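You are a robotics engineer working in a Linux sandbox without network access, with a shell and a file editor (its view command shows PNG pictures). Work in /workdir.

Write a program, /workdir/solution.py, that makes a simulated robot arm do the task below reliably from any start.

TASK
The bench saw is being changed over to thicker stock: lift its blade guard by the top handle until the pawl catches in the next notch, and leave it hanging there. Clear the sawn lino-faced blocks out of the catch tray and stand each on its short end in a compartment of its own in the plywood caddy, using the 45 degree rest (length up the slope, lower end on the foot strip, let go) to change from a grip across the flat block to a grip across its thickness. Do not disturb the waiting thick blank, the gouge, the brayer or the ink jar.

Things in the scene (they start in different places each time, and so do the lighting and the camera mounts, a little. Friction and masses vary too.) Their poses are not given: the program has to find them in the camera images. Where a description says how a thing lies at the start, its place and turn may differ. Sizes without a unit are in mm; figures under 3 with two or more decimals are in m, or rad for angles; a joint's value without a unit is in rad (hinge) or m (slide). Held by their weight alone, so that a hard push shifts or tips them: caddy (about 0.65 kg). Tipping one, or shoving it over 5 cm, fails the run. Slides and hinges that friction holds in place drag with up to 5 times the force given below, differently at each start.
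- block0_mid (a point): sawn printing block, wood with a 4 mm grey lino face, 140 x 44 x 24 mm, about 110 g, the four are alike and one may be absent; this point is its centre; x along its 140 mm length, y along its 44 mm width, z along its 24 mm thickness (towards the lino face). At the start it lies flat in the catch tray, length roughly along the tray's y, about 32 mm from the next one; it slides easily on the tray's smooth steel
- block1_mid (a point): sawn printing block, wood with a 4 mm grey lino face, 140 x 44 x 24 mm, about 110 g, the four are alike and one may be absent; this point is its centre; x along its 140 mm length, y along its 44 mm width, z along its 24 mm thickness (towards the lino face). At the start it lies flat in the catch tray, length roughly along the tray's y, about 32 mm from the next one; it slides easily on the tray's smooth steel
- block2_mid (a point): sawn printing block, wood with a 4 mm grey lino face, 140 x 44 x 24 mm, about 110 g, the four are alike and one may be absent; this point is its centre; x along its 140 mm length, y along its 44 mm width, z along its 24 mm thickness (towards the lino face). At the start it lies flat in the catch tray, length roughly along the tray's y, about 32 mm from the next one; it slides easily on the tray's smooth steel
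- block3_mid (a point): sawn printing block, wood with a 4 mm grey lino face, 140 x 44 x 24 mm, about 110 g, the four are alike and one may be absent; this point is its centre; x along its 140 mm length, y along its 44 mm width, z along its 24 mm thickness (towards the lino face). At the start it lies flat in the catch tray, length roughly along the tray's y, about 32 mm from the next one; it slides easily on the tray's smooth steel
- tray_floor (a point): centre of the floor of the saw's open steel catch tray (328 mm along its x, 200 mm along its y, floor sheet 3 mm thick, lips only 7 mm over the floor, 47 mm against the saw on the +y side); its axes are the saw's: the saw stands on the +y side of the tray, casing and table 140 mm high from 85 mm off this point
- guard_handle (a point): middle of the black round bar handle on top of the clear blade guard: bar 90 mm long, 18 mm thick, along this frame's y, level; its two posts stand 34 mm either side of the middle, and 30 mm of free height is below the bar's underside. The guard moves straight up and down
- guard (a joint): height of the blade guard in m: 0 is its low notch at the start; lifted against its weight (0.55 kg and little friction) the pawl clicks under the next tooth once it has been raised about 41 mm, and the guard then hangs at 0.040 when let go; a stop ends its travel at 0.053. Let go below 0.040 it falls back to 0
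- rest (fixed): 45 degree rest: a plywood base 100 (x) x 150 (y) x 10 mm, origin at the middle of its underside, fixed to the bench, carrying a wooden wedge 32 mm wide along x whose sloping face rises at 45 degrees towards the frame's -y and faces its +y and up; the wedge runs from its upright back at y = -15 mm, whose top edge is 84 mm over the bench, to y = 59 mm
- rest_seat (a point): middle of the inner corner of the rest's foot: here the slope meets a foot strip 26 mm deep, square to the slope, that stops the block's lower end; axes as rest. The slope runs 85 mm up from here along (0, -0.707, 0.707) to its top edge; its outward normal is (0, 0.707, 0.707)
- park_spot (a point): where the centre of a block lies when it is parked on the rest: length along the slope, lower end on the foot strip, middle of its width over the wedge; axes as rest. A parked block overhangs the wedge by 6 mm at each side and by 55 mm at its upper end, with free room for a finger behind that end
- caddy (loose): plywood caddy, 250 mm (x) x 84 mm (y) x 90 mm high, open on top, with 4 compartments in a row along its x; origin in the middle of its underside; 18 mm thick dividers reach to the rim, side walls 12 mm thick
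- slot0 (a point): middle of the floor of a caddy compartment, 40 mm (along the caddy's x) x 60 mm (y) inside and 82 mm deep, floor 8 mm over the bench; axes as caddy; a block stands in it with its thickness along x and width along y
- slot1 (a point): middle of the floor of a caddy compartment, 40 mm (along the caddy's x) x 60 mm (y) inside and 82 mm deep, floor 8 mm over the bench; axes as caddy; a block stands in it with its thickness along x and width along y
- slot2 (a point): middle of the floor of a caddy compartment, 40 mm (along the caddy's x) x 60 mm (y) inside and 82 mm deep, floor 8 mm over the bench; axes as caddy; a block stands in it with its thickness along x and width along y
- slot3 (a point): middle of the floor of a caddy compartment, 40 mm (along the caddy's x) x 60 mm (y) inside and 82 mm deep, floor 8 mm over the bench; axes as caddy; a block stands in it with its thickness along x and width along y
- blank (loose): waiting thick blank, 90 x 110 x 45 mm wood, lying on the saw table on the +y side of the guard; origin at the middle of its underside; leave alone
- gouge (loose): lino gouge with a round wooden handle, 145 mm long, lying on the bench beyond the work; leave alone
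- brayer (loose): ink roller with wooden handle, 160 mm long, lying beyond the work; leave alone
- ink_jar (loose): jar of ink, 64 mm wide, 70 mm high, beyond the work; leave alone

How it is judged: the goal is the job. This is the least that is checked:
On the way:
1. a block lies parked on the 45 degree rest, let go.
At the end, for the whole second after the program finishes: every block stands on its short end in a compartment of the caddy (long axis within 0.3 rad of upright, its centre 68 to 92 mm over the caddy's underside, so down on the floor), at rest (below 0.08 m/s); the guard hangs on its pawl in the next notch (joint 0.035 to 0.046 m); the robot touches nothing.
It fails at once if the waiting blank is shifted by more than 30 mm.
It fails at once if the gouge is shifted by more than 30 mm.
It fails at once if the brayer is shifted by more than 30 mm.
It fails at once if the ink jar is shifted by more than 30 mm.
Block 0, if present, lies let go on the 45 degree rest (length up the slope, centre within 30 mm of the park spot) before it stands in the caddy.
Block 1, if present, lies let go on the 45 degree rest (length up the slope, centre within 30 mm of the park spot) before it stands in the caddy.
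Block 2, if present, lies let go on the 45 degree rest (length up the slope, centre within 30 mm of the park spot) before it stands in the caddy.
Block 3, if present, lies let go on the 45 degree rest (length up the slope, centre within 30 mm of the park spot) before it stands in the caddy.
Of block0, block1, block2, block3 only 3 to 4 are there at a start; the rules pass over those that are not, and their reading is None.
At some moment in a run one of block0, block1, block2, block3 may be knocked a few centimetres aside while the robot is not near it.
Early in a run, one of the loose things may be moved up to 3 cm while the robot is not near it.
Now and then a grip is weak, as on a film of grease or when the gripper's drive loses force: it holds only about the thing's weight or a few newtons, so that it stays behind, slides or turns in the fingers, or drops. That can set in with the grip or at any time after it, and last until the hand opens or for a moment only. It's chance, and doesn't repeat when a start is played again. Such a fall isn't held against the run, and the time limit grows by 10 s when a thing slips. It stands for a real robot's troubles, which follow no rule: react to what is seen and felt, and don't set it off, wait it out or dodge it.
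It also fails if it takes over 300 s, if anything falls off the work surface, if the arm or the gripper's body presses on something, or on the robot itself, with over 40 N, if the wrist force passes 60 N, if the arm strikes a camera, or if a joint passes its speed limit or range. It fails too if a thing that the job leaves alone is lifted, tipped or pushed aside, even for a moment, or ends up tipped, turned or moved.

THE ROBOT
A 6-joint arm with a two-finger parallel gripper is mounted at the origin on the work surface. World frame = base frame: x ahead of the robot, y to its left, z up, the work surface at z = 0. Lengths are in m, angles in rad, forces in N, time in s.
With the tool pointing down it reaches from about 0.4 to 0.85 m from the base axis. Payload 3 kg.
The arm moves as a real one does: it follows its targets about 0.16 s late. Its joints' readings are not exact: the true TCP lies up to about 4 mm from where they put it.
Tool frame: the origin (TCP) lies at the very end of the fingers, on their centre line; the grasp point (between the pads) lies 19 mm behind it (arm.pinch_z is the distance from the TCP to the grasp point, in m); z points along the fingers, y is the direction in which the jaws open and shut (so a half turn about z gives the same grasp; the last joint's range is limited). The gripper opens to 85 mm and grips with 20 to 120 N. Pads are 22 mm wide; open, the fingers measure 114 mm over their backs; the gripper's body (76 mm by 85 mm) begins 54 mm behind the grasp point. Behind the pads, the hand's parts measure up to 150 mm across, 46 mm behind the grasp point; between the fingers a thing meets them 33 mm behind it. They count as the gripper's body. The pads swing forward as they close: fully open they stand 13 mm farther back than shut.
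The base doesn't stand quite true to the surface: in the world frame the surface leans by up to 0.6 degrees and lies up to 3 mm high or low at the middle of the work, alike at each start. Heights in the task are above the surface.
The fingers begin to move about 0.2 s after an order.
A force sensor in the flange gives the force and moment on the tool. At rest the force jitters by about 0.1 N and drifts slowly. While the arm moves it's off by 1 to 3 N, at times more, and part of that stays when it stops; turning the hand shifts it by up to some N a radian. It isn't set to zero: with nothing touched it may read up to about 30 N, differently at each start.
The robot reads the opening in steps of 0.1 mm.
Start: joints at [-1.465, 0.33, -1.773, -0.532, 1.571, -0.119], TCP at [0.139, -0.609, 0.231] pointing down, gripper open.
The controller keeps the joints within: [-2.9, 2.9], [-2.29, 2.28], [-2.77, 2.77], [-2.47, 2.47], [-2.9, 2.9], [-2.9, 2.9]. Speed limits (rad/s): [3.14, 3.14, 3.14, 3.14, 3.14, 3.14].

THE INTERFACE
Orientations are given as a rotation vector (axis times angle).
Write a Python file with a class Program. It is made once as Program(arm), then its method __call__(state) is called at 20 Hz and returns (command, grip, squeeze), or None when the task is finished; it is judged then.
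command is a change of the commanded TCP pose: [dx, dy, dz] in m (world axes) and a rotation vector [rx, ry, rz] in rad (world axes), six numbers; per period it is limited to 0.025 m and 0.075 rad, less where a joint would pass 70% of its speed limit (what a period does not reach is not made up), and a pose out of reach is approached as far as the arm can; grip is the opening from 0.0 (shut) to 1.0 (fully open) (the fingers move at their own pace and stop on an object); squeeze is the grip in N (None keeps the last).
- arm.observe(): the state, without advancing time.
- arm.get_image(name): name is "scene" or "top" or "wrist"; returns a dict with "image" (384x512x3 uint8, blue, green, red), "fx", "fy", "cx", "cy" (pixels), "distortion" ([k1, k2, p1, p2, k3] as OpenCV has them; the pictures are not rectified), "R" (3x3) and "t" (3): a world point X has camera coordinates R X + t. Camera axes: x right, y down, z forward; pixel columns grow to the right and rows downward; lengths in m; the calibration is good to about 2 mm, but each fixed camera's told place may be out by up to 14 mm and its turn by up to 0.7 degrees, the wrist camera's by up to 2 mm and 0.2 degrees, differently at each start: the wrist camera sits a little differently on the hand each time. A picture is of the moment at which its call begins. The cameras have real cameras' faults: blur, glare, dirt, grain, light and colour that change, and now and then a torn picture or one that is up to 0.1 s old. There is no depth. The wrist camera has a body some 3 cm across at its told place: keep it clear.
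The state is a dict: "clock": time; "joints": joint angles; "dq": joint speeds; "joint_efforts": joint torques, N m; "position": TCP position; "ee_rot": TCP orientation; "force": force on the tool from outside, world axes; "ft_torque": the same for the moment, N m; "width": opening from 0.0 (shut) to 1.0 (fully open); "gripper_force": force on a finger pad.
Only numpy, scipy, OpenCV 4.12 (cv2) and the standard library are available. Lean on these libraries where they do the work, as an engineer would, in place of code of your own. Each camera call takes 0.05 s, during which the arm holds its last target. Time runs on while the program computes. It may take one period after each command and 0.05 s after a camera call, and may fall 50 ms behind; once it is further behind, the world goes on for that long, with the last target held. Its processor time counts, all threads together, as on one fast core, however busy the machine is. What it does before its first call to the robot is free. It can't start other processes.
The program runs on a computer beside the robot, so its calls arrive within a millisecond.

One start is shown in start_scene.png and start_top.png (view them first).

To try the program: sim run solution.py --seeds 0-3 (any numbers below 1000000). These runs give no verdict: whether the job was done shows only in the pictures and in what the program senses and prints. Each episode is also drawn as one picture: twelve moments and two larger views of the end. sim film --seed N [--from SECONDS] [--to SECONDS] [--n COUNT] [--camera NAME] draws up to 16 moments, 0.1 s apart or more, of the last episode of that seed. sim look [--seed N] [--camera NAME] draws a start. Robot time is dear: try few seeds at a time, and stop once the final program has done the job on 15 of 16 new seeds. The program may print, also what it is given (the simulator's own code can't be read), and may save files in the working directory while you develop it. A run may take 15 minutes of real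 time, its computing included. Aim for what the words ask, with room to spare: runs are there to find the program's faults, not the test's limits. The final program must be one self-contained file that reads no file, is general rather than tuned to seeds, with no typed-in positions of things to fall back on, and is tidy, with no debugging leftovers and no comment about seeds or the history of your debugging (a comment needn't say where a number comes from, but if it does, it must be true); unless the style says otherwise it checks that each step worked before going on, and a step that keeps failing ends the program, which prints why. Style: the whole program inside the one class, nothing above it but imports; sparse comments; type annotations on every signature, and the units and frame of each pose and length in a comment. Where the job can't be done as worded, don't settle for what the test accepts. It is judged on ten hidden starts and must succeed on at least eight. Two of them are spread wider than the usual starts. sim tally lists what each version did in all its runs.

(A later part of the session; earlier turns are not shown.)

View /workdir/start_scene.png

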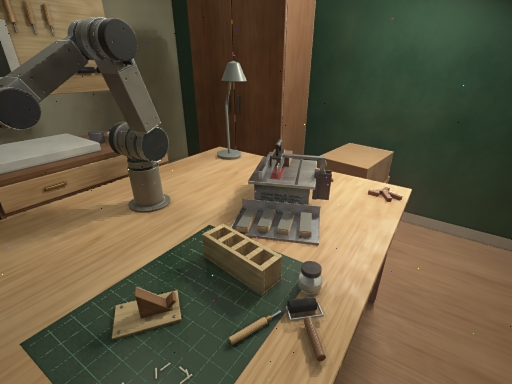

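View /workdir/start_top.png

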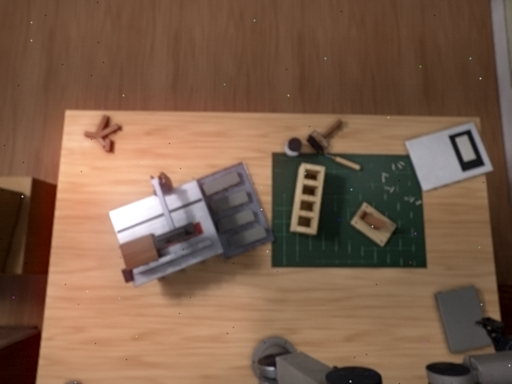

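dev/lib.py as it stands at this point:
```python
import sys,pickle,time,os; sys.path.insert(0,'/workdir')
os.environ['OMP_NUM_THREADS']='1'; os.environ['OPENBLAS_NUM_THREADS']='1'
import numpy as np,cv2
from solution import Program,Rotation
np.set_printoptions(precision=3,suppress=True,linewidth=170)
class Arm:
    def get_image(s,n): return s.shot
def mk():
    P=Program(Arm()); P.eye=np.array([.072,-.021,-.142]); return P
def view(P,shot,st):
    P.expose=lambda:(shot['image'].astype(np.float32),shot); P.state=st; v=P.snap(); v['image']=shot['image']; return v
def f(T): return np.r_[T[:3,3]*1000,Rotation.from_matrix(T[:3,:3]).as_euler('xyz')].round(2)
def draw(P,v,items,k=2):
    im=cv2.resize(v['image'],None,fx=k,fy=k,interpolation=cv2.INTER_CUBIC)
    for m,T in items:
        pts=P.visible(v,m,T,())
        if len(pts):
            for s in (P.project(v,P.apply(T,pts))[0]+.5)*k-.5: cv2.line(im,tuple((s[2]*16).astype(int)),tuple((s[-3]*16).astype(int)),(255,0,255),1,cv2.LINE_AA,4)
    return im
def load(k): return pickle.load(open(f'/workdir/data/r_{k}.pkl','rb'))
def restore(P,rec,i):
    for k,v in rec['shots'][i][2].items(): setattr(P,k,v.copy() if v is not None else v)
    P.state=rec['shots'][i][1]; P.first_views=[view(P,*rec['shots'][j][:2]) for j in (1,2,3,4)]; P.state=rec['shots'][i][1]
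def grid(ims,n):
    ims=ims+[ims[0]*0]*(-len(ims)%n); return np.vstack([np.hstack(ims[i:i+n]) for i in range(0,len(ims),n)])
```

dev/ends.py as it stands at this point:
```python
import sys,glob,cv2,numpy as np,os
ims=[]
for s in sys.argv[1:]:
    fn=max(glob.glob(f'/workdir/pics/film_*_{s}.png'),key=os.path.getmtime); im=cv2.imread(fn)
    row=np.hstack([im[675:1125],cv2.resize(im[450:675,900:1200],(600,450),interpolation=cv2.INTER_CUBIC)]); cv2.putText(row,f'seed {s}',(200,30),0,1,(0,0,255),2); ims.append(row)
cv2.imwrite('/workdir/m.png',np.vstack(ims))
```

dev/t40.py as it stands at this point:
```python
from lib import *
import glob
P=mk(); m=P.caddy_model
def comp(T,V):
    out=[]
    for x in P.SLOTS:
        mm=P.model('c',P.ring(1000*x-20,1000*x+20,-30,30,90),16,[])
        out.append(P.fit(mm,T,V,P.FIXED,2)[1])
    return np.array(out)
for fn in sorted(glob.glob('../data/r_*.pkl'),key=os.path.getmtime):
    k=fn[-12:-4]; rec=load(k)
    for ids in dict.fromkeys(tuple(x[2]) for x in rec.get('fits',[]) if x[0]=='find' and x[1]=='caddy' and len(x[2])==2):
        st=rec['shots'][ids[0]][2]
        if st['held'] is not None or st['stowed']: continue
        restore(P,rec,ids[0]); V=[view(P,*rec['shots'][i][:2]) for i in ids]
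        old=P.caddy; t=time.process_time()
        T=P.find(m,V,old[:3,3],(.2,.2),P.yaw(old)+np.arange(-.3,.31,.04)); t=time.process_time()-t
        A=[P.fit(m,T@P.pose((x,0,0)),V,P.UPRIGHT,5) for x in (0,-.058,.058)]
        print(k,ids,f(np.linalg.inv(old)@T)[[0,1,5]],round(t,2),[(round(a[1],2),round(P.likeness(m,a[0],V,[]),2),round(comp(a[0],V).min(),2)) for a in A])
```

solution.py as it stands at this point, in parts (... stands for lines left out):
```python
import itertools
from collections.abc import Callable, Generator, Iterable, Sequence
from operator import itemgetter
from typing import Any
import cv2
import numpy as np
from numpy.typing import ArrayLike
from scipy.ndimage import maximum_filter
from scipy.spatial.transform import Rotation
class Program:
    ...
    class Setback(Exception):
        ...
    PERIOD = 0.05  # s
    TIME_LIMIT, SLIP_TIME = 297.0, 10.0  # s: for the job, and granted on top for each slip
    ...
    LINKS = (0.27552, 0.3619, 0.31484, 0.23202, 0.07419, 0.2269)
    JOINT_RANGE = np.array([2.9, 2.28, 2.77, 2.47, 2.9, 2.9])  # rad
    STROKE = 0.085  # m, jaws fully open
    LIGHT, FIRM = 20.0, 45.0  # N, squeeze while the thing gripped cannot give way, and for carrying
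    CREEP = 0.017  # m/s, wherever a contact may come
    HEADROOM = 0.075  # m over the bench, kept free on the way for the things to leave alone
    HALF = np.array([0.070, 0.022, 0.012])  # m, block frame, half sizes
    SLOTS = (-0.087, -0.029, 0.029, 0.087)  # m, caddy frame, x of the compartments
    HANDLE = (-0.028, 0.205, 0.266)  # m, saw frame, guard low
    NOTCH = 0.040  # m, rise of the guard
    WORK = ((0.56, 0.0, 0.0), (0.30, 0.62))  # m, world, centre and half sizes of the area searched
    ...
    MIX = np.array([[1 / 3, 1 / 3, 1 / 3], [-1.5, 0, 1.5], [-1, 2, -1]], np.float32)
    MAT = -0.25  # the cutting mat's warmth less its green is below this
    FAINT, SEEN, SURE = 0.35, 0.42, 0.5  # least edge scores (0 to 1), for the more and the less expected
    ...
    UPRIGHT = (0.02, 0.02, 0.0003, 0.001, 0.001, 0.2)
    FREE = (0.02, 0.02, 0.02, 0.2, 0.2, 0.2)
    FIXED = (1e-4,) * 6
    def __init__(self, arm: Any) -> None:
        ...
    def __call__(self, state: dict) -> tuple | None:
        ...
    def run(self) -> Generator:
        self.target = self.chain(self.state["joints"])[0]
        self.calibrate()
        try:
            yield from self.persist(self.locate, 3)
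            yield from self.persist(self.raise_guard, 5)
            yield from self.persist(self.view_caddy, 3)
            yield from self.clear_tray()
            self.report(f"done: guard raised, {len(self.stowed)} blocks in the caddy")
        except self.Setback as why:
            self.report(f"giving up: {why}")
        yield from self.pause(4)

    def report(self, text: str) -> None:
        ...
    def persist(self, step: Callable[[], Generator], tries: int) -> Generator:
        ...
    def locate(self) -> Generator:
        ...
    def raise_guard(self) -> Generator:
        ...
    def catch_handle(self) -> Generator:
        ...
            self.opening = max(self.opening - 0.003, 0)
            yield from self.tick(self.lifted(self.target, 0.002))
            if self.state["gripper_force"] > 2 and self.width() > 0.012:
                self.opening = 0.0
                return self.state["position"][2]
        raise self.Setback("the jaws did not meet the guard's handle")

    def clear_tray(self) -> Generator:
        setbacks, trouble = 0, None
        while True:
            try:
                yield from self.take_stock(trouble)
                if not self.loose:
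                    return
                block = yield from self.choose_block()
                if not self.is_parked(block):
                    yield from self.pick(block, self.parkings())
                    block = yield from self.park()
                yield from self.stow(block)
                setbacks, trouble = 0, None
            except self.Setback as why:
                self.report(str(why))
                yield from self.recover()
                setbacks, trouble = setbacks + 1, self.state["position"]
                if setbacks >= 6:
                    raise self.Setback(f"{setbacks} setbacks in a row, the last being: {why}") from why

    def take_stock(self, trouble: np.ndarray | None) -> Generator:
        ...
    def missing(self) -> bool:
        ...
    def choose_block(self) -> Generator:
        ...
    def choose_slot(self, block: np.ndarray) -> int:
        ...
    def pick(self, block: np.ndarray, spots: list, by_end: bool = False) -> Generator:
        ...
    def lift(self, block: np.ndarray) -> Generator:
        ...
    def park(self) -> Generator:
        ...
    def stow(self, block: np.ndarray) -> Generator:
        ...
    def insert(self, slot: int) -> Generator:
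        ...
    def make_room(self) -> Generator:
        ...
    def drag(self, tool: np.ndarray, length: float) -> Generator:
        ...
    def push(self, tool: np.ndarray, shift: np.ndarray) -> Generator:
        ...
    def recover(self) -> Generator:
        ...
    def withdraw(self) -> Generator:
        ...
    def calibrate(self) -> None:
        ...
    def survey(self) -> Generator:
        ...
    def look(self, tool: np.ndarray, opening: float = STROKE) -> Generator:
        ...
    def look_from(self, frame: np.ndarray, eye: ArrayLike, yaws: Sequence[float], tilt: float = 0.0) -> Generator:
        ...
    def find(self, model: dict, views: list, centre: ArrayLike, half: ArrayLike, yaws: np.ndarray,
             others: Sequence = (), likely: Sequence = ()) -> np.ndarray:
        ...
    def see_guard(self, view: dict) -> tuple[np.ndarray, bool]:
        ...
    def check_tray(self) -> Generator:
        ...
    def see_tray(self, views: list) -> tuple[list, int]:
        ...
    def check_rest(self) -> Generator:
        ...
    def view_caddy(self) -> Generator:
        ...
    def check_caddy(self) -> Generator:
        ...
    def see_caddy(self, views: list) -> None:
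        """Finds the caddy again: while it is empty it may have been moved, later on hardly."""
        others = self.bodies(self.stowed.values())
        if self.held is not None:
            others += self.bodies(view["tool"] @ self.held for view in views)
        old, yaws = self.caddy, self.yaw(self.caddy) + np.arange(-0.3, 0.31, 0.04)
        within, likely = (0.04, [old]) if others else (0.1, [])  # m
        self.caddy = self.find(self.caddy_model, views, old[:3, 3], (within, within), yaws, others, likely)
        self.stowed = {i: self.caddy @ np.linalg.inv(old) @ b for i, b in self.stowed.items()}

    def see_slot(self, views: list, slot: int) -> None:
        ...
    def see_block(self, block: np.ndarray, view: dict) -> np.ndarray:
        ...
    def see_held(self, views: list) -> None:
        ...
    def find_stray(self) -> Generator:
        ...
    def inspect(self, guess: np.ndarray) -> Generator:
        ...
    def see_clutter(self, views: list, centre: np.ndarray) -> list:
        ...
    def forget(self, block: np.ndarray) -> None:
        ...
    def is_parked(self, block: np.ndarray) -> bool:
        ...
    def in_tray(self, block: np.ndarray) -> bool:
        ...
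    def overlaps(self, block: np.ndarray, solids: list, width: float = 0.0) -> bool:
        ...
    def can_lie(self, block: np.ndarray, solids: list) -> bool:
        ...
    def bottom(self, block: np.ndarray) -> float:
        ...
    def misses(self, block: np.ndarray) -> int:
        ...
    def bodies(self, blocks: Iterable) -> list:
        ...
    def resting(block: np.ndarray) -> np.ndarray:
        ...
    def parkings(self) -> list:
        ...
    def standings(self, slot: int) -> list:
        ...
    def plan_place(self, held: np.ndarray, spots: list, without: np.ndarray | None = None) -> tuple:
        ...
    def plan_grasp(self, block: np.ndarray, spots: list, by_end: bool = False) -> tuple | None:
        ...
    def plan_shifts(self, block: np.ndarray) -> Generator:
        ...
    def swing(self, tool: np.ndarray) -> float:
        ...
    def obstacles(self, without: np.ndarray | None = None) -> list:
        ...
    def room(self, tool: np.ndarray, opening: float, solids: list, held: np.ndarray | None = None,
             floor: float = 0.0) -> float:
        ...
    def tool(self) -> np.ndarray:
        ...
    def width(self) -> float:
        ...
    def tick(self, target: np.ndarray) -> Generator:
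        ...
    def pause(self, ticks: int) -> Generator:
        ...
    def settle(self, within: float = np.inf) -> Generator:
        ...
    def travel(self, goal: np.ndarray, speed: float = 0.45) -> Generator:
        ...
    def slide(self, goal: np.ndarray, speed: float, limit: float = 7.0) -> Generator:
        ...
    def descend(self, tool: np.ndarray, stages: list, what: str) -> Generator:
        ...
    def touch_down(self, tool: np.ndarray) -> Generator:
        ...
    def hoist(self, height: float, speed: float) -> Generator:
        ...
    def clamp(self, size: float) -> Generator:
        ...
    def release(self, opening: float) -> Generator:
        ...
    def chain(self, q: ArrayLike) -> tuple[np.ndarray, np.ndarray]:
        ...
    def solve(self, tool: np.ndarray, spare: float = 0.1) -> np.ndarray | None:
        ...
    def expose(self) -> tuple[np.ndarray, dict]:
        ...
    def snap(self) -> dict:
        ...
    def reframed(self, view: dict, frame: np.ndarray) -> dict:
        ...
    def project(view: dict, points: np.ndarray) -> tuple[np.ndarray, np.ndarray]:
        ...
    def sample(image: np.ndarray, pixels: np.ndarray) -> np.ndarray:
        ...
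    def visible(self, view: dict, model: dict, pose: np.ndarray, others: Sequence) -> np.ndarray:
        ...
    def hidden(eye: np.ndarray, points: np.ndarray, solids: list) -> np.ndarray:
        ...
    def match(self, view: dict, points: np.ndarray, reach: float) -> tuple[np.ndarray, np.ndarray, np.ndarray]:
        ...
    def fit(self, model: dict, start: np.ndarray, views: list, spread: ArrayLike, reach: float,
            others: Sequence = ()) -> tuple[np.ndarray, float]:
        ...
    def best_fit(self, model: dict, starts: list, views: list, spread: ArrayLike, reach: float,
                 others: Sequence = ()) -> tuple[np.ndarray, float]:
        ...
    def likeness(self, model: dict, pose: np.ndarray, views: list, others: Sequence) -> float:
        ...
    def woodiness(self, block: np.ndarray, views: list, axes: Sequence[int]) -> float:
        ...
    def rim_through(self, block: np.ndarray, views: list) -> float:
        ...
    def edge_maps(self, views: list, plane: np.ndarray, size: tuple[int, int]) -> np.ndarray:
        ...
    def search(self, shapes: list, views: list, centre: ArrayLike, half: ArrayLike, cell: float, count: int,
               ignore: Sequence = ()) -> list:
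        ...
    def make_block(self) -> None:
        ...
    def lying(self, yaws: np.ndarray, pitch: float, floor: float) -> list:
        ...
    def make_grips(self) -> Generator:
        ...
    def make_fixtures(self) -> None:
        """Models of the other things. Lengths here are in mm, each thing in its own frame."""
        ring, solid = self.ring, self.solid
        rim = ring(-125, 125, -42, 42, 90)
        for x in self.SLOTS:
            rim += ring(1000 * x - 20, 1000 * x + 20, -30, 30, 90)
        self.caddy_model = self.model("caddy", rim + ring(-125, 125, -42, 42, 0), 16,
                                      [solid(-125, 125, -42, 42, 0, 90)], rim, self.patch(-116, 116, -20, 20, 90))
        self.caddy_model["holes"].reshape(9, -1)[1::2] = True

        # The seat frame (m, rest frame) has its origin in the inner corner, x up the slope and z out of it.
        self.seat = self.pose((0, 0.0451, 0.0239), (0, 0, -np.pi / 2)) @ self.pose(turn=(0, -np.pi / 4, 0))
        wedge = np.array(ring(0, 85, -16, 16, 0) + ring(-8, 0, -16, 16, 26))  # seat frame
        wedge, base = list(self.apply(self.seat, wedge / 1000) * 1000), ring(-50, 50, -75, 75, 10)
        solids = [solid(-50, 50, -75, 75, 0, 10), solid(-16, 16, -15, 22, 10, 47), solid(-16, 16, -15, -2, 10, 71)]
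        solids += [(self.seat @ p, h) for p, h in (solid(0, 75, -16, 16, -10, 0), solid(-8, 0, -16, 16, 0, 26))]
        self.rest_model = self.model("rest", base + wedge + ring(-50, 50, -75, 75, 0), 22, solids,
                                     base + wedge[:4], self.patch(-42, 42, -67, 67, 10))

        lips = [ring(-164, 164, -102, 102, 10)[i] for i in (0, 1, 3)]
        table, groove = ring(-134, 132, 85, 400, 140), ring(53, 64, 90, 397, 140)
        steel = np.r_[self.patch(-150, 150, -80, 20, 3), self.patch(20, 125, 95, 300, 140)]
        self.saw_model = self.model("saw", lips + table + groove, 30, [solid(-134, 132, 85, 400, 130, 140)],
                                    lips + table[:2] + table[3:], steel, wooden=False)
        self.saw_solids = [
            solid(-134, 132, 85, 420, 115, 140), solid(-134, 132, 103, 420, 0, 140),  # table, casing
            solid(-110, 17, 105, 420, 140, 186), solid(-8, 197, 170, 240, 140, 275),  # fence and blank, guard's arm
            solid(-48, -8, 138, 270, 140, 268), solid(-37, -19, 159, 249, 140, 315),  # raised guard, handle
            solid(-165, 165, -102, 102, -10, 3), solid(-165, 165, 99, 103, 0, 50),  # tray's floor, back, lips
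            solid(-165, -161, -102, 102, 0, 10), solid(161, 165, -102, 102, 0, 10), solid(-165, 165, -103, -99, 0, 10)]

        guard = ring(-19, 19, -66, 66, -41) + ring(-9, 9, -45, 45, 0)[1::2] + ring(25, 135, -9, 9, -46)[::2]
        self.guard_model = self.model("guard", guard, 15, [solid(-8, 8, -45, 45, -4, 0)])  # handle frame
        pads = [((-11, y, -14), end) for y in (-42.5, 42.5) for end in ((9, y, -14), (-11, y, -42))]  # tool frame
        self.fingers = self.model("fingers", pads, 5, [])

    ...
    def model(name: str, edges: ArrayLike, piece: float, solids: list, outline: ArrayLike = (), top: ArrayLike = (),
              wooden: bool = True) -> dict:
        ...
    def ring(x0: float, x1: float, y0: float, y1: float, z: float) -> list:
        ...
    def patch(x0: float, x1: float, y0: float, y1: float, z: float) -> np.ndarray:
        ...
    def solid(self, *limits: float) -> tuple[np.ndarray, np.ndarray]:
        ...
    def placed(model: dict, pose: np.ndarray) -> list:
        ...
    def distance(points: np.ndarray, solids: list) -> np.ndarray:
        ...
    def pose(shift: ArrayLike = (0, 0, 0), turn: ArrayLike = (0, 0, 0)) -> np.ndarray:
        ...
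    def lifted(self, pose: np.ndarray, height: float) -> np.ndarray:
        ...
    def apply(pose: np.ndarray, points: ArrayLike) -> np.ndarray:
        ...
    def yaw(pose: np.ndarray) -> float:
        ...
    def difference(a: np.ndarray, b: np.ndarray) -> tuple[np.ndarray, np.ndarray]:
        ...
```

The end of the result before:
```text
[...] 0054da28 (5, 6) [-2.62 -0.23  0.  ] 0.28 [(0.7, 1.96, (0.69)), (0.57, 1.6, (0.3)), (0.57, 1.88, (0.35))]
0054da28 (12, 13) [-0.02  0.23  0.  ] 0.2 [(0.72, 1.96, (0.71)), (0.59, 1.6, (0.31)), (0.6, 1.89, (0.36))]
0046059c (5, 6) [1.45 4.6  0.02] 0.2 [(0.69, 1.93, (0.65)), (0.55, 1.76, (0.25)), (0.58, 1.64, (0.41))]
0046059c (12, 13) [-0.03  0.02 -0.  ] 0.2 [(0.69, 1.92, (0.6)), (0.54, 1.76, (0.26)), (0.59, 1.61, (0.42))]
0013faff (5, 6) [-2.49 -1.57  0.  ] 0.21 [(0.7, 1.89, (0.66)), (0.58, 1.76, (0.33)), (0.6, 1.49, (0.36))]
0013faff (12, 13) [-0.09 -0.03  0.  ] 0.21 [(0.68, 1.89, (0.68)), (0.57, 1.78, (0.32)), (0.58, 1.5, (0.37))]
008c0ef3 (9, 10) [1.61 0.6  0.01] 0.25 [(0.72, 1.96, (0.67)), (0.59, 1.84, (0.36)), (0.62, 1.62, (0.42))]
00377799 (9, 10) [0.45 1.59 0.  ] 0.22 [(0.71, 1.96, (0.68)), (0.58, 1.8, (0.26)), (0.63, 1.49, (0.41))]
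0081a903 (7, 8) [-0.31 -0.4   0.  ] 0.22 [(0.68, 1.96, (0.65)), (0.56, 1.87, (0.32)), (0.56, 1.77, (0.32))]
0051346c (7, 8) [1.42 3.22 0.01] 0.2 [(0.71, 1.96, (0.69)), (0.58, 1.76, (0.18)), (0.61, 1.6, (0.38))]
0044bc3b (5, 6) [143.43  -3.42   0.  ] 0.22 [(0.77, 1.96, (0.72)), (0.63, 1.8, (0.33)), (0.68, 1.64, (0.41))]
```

```bash
cd /workdir/dev; cat > t41.py <<'E'
from lib import *
import glob
P=mk(); m=P.caddy_model
for fn in sorted(glob.glob('../data/r_*.pkl'),key=os.path.getmtime):
    k=fn[-12:-4]; rec=load(k)
    for ids in dict.fromkeys(tuple(x[2]) for x in rec.get('fits',[]) if x[0]=='find' and x[1]=='caddy' and len(x[2])==2):
        st=rec['shots'][ids[0]][2]
        if st['held'] is None or st['stowed']: continue
        restore(P,rec,ids[0]); V=[view(P,*rec['shots'][i][:2]) for i in ids]
        old=P.caddy; oth=P.bodies(v['tool']@P.held for v in V)
        P.see_caddy(V); T=P.caddy
        A=[P.fit(m,T@P.pose((x,0,0)),V,P.UPRIGHT,5,oth) for x in (0,-.058,.058)]
        M=[a[1]+.4*P.likeness(m,a[0],V,oth) for a in A]
        res=[]
        for d in (-.03,-.022,.022,.03):
            P.caddy=T@P.pose((d,0,0)); P.see_caddy(V); res.append(int(1000*(np.linalg.inv(T)@P.caddy)[0,3]))
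        print(k,ids,round(rec['shots'][ids[0]][1]['clock']),f(np.linalg.inv(old)@T)[[0,1,5]],np.round(M,2),res)
E
python3 t41.py 2>&1 | sed 's/np.float64//g'
```

```text
0019bd35 (44, 45) 140 [ 1.18 -1.09 -0.  ] [1.48 1.26 1.24] [0, 0, 0, 0]
0086b402 (40, 41) 130 [-0.05 -2.14 -0.  ] [1.59 1.38 1.24] [0, 0, 0, 0]
0009b5f8 (41, 42) 141 [ 1.   -0.91 -0.  ] [1.56 1.35 1.3 ] [0, 0, 0, 0]
004a0fee (27, 28) 81 [ 1.11 -1.34 -0.  ] [1.48 1.25 1.21] [0, 0, 0, 0]
004a0fee (53, 54) 159 [-1.   -6.57  0.  ] [1.56 1.33 1.38] [0, 0, 0, 0]
003811d8 (46, 47) 151 [ 0.82 -1.11 -0.  ] [1.51 1.31 1.29] [0, 0, 0, 0]
008c0ef3 (16, 17) 56 [ 0.63 -1.06 -0.  ] [1.51 1.32 1.2 ] [0, 0, 0, 0]
00377799 (16, 17) 58 [ 0.73 -1.21 -0.  ] [1.49 1.32 1.22] [0, 0, 0, 0]
0051346c (14, 15) 51 [ 1.43 -1.17 -0.  ] [1.5  1.29 1.28] [0, 0, 0, 0]
```

```bash
cd /workdir; cp solution.py dev/solution_C.py; python3 - <<'E'
s=open('solution.py').read()
s=s.replace("self.persist(self.view_caddy, 3)","self.persist(self.confirm_caddy, 3)")
s=s.replace('''    def clear_tray(self) -> Generator:
''','''    def confirm_caddy(self) -> Generator:
        """Makes sure of the empty caddy from above: from afar, a pose out by a compartment also fits well."""
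        try:
            for _ in range(3):
                aim = self.caddy[:3, 3]  # m, world
                views = yield from self.view_caddy()
                if np.linalg.norm(self.caddy[:3, 3] - aim) < 0.04:
                    break
            if min(self.fit(mouth, self.caddy, views, self.FIXED, 2)[1] for mouth in self.mouths) < self.FAINT:
                raise self.Setback("a compartment of the caddy is not seen")
        except self.Setback:
            yield from self.locate()
            raise

    def clear_tray(self) -> Generator:
''')
s=s.replace("if others else (0.1, [])  # m","if others else (0.2, [])  # m")
s=s.replace('''        rim = ring(-125, 125, -42, 42, 90)
        for x in self.SLOTS:
            rim += ring(1000 * x - 20, 1000 * x + 20, -30, 30, 90)
''','''        mouths = [ring(1000 * x - 20, 1000 * x + 20, -30, 30, 90) for x in self.SLOTS]
        rim = ring(-125, 125, -42, 42, 90) + [edge for mouth in mouths for edge in mouth]
        self.mouths = [self.model("compartment", mouth, 16, []) for mouth in mouths]
''')
open('solution.py','w').write(s)
E
diff dev/solution_C.py solution.py; awk 'length>120' solution.py; sim run solution.py --seeds 304 | tee dev/fix_304.txt; python3 dev/ends.py 304
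```

View /workdir/m.png

```text
91c91
<             yield from self.persist(self.view_caddy, 3)
---
>             yield from self.persist(self.confirm_caddy, 3)
152a153,166
>     def confirm_caddy(self) -> Generator:
>         """Makes sure of the empty caddy from above: from afar, a pose out by a compartment also fits well."""
>         try:
>             for _ in range(3):
>                 aim = self.caddy[:3, 3]  # m, world
>                 views = yield from self.view_caddy()
>                 if np.linalg.norm(self.caddy[:3, 3] - aim) < 0.04:
>                     break
>             if min(self.fit(mouth, self.caddy, views, self.FIXED, 2)[1] for mouth in self.mouths) < self.FAINT:
>                 raise self.Setback("a compartment of the caddy is not seen")
>         except self.Setback:
>             yield from self.locate()
>             raise
> 
503c517
<         within, likely = (0.04, [old]) if others else (0.1, [])  # m
---
>         within, likely = (0.04, [old]) if others else (0.2, [])  # m
1200,1202c1214,1216
<         rim = ring(-125, 125, -42, 42, 90)
<         for x in self.SLOTS:
<             rim += ring(1000 * x - 20, 1000 * x + 20, -30, 30, 90)
---
>         mouths = [ring(1000 * x - 20, 1000 * x + 20, -30, 30, 90) for x in self.SLOTS]
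>         rim = ring(-125, 125, -42, 42, 90) + [edge for mouth in mouths for edge in mouth]
>         self.mouths = [self.model("compartment", mouth, 16, []) for mouth in mouths]
seed 304: ran (141.46 s, 5.01 s of it while the program computed)
  peaks (forces smoothed over 0.04 s; joint_speed as a share of its limit): {'wrist_N': 19.9, 'joint_speed': 0.46}
  printed:
      16.5 s  guard hangs in the next notch
      41.1 s  block let go on the rest, -3.7 mm from the expected height
      60.3 s  block stands in compartment 0, let go -2.8 mm from the expected height
      77.0 s  block let go on the rest, -4.7 mm from the expected height
      96.2 s  block stands in compartment 3, let go -0.6 mm from the expected height
     113.1 s  block let go on the rest, -4.6 mm from the expected height
     132.1 s  block stands in compartment 1, let go -1.1 mm from the expected height
     139.4 s  done: guard raised, 3 blocks in the caddy
seed 304 drawn, picture: /workdir/pics/film_127_304.png
1 run
```

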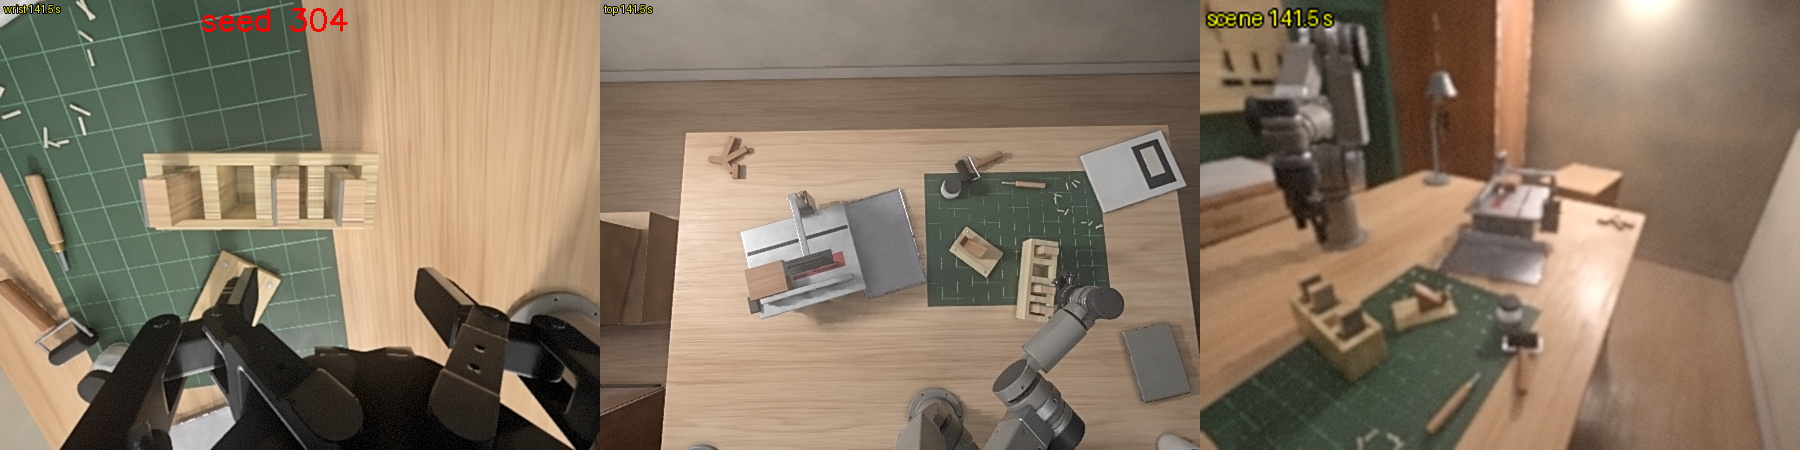

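```bash
cd /workdir; md5sum solution.py; sim run solution.py --seeds 400-403 | tee dev/final_3.txt | grep -vE "drawn"; python3 dev/ends.py 400 401 402 403
```

View /workdir/m.png

```text
3d99f14ec4ef732a9a7d10f73dc44e60  solution.py
seed 400: ran (175.97 s, 8.27 s of it while the program computed)
  peaks (forces smoothed over 0.04 s; joint_speed as a share of its limit): {'wrist_N': 17.58, 'joint_speed': 0.46}
  printed:
      17.6 s  guard hangs in the next notch
      33.1 s  the grip is too weak to carry the block
      50.9 s  block let go on the rest, -3.2 mm from the expected height
      69.8 s  block stands in compartment 3, let go -0.4 mm from the expected height
      73.7 s  shifting a hemmed-in block by 22 mm
      85.6 s  shifting a hemmed-in block by 22 mm
     110.4 s  block let go on the rest, +1.0 mm from the expected height
     129.7 s  block stands in compartment 2, let go -0.5 mm from the expected height
     147.1 s  block let go on the rest, -0.4 mm from the expected height
     166.4 s  block stands in compartment 1, let go -1.3 mm from the expected height
     174.1 s  done: guard raised, 3 blocks in the caddy
seed 401: ran (174.77 s, 6.42 s of it while the program computed)
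  peaks (forces smoothed over 0.04 s; joint_speed as a share of its limit): {'wrist_N': 23.63, 'joint_speed': 0.39}
  printed:
      17.6 s  guard hangs in the next notch
      38.3 s  block let go on the rest, -4.5 mm from the expected height
      57.4 s  block stands in compartment 3, let go -0.7 mm from the expected height
      74.1 s  block let go on the rest, -4.8 mm from the expected height
      93.4 s  block stands in compartment 2, let go -1.7 mm from the expected height
     109.7 s  block let go on the rest, -4.2 mm from the expected height
     128.9 s  block stands in compartment 0, let go -1.7 mm from the expected height
     146.1 s  block let go on the rest, -3.9 mm from the expected height
     165.4 s  block stands in compartment 1, let go -1.8 mm from the expected height
     172.8 s  done: guard raised, 4 blocks in the caddy
seed 402: ran (183.96 s, 7.06 s of it while the program computed)
  peaks (forces smoothed over 0.04 s; joint_speed as a share of its limit): {'wrist_N': 14.05, 'joint_speed': 0.41}
  printed:
      17.3 s  guard hangs in the next notch
      38.7 s  block let go on the rest, -6.7 mm from the expected height
      58.3 s  block stands in compartment 3, let go -1.7 mm from the expected height
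      75.3 s  block let go on the rest, -4.8 mm from the expected height
      98.3 s  block stands in compartment 2, let go -1.3 mm from the expected height
     114.9 s  block let go on the rest, -4.1 mm from the expected height
     134.4 s  block stands in compartment 1, let go -2.1 mm from the expected height
     151.4 s  block let go on the rest, -4.2 mm from the expected height
     174.5 s  block stands in compartment 0, let go -2.2 mm from the expected height
     182.1 s  done: guard raised, 4 blocks in the caddy
seed 403: ran (176.33 s, 6.68 s of it while the program computed)
  peaks (forces smoothed over 0.04 s; joint_speed as a share of its limit): {'wrist_N': 26.1, 'joint_speed': 0.44}
  printed:
      17.0 s  guard hangs in the next notch
      38.5 s  block let go on the rest, -2.0 mm from the expected height
      58.1 s  block stands in compartment 3, let go -2.4 mm from the expected height
      75.1 s  block let go on the rest, -0.9 mm from the expected height
      94.2 s  block stands in compartment 0, let go -3.0 mm from the expected height
     110.9 s  block let go on the rest, -4.1 mm from the expected height
     130.3 s  block stands in compartment 2, let go -1.8 mm from the expected height
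     147.5 s  block let go on the rest, -4.1 mm from the expected height
     166.7 s  block stands in compartment 1, let go -2.2 mm from the expected height
     174.4 s  done: guard raised, 4 blocks in the caddy
4 run
```

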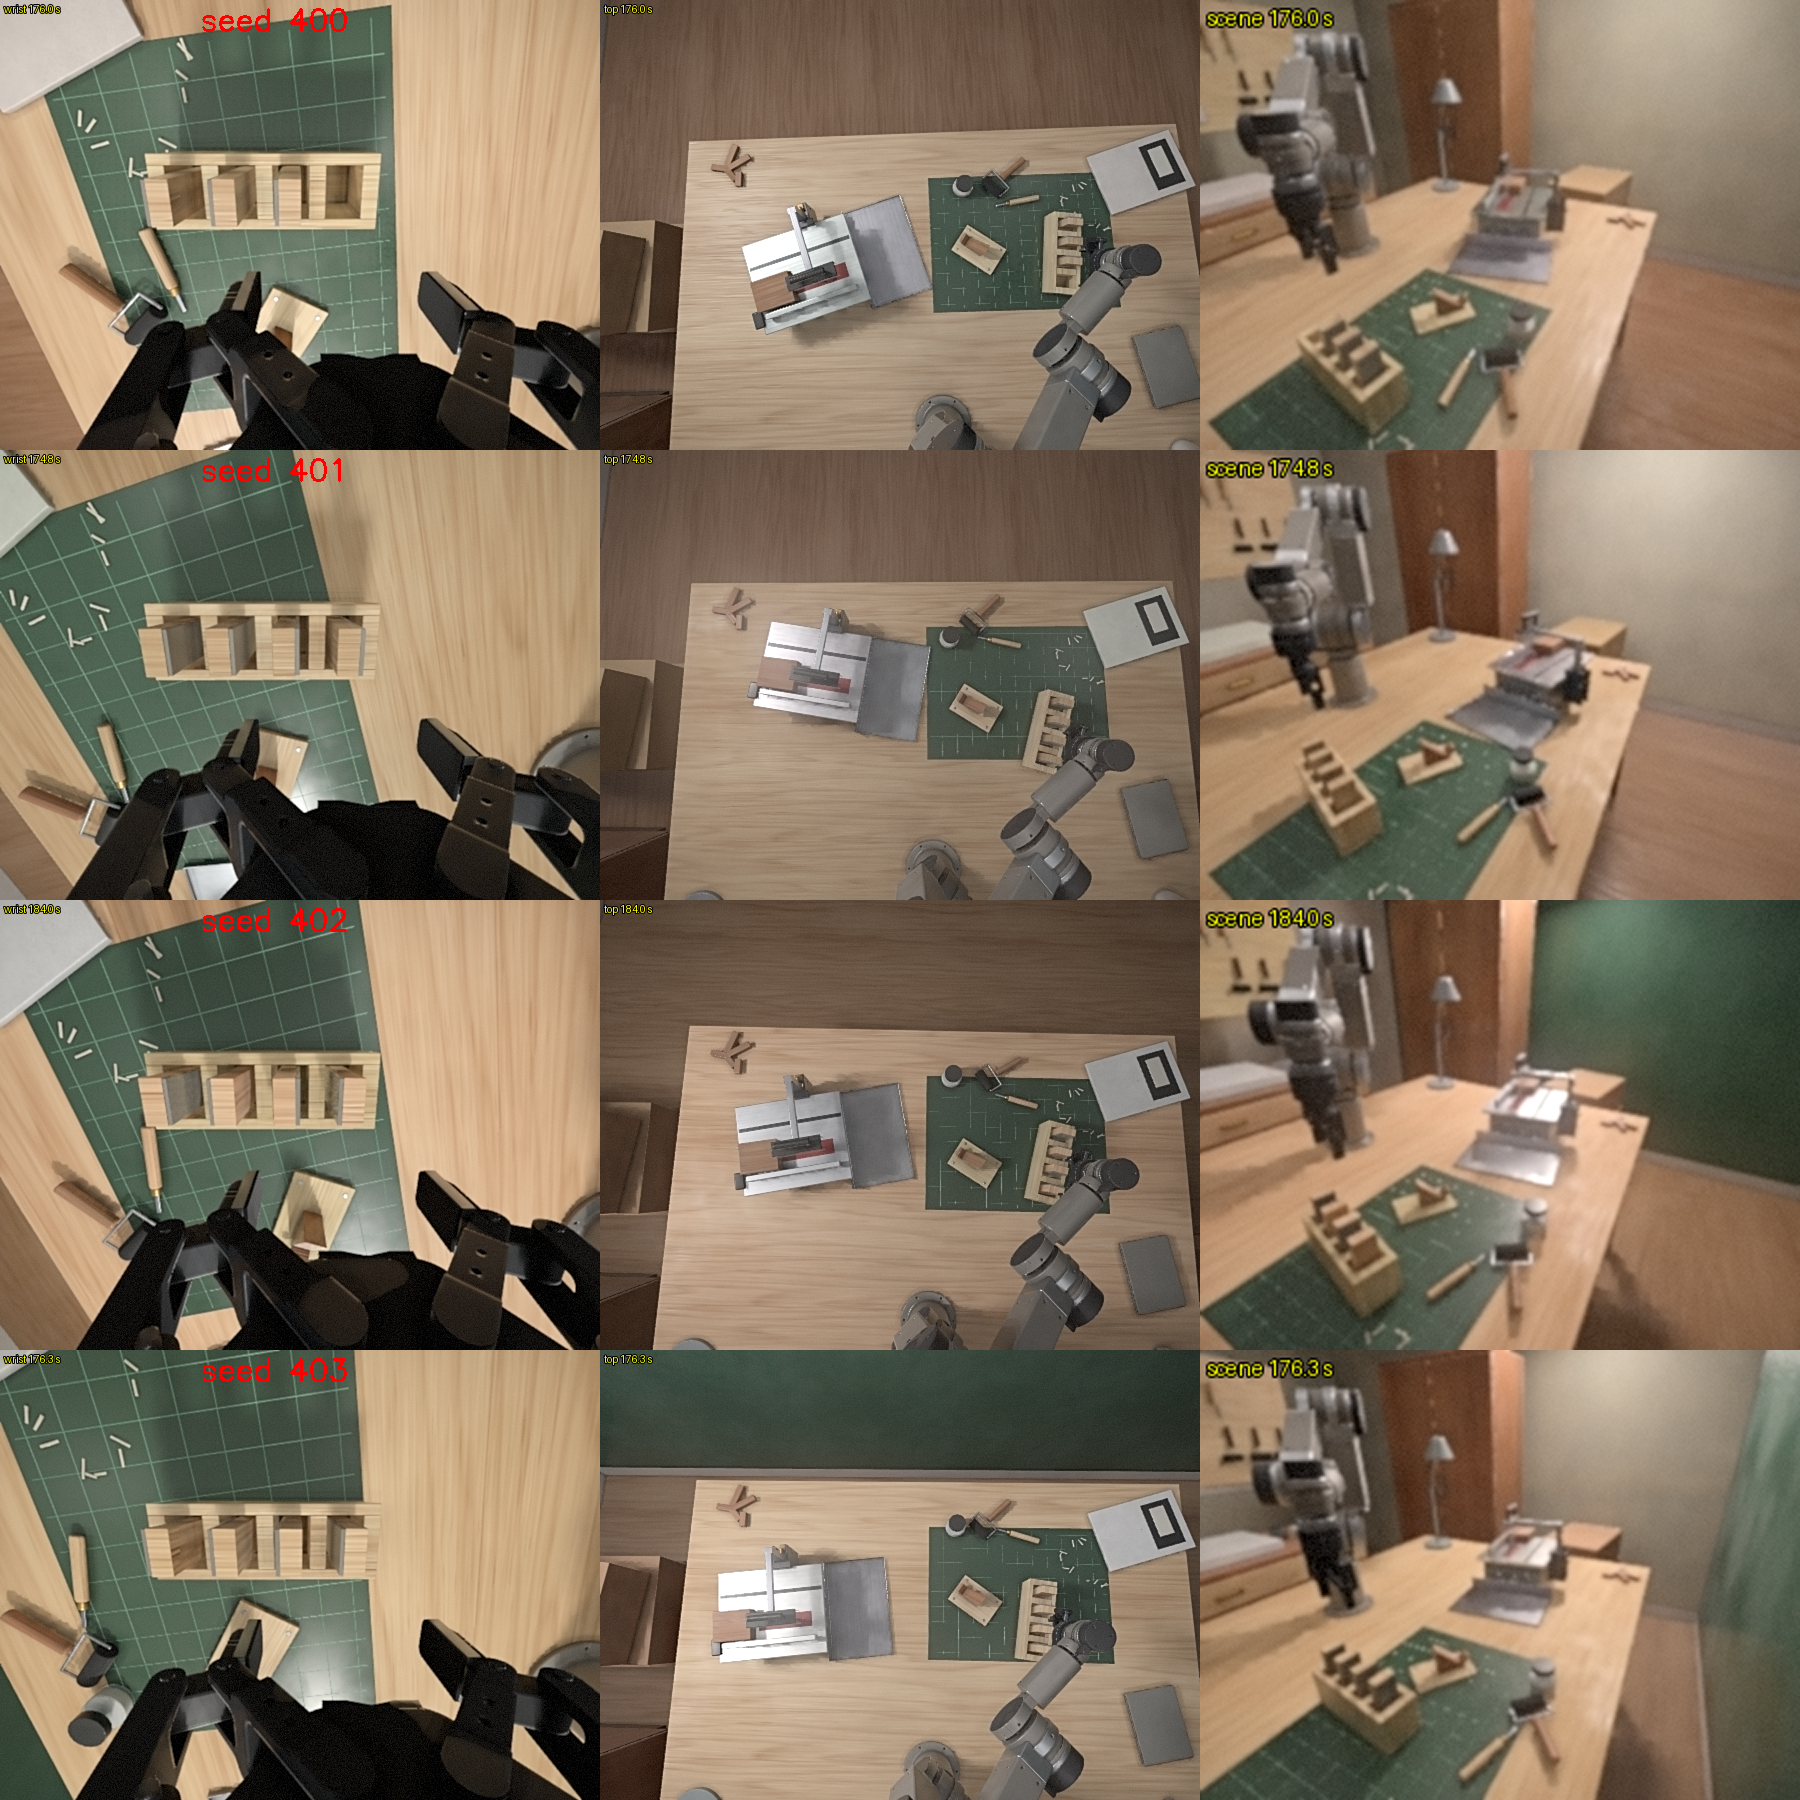

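```bash
cd /workdir; sim run solution.py --seeds 404-407 | tee dev/final_4.txt | grep -vE "drawn"; python3 dev/ends.py 404 405 406 407
```

View /workdir/m.png

```text
seed 404: ran (171.69 s, 6.39 s of it while the program computed)
  peaks (forces smoothed over 0.04 s; joint_speed as a share of its limit): {'wrist_N': 24.96, 'joint_speed': 0.44}
  printed:
      20.5 s  guard hangs in the next notch
      44.9 s  block let go on the rest, +0.3 mm from the expected height
      66.1 s  block stands in compartment 3, let go -3.1 mm from the expected height
      78.2 s  the grip is too weak to carry the block
      98.3 s  block let go on the rest, +1.8 mm from the expected height
     119.9 s  block stands in compartment 2, let go -3.1 mm from the expected height
     139.5 s  block let go on the rest, +0.4 mm from the expected height
     160.8 s  block stands in compartment 1, let go -3.6 mm from the expected height
     169.3 s  done: guard raised, 3 blocks in the caddy
seed 405: ran (151.69 s, 7.04 s of it while the program computed)
  peaks (forces smoothed over 0.04 s; joint_speed as a share of its limit): {'wrist_N': 24.84, 'joint_speed': 0.41}
  printed:
      17.9 s  guard hangs in the next notch
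      31.4 s  the grip is too weak to carry the block
      49.9 s  block let go on the rest, +0.4 mm from the expected height
      69.7 s  block stands in compartment 3, let go -8.1 mm from the expected height
      86.0 s  block let go on the rest, +1.5 mm from the expected height
     105.5 s  block stands in compartment 2, let go -1.3 mm from the expected height
     122.9 s  block let go on the rest, -4.1 mm from the expected height
     143.4 s  block stands in compartment 1, let go -1.7 mm from the expected height
     149.7 s  done: guard raised, 3 blocks in the caddy
seed 406: ran (141.28 s, 5.93 s of it while the program computed)
  peaks (forces smoothed over 0.04 s; joint_speed as a share of its limit): {'wrist_N': 16.07, 'joint_speed': 0.42}
  printed:
      17.4 s  guard hangs in the next notch
      38.5 s  block let go on the rest, +13.5 mm from the expected height
      58.5 s  block stands in compartment 3, let go -1.4 mm from the expected height
      75.4 s  block let go on the rest, +0.3 mm from the expected height
      94.9 s  block stands in compartment 2, let go -1.7 mm from the expected height
     112.1 s  block let go on the rest, -1.9 mm from the expected height
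     131.3 s  block stands in compartment 1, let go -2.5 mm from the expected height
     139.3 s  done: guard raised, 3 blocks in the caddy
seed 407: ran (181.73 s, 7.43 s of it while the program computed)
  peaks (forces smoothed over 0.04 s; joint_speed as a share of its limit): {'wrist_N': 22.79, 'joint_speed': 0.49}
  printed:
      21.0 s  guard hangs in the next notch
      44.1 s  block let go on the rest, +0.4 mm from the expected height
      65.4 s  block stands in compartment 3, let go -1.8 mm from the expected height
      69.4 s  shifting a hemmed-in block by 22 mm
      82.1 s  shifting a hemmed-in block by 22 mm
     110.5 s  block let go on the rest, -1.1 mm from the expected height
     131.5 s  block stands in compartment 2, let go -2.1 mm from the expected height
     149.9 s  block let go on the rest, +1.9 mm from the expected height
     171.1 s  block stands in compartment 1, let go -2.9 mm from the expected height
     179.2 s  done: guard raised, 3 blocks in the caddy
4 run
```

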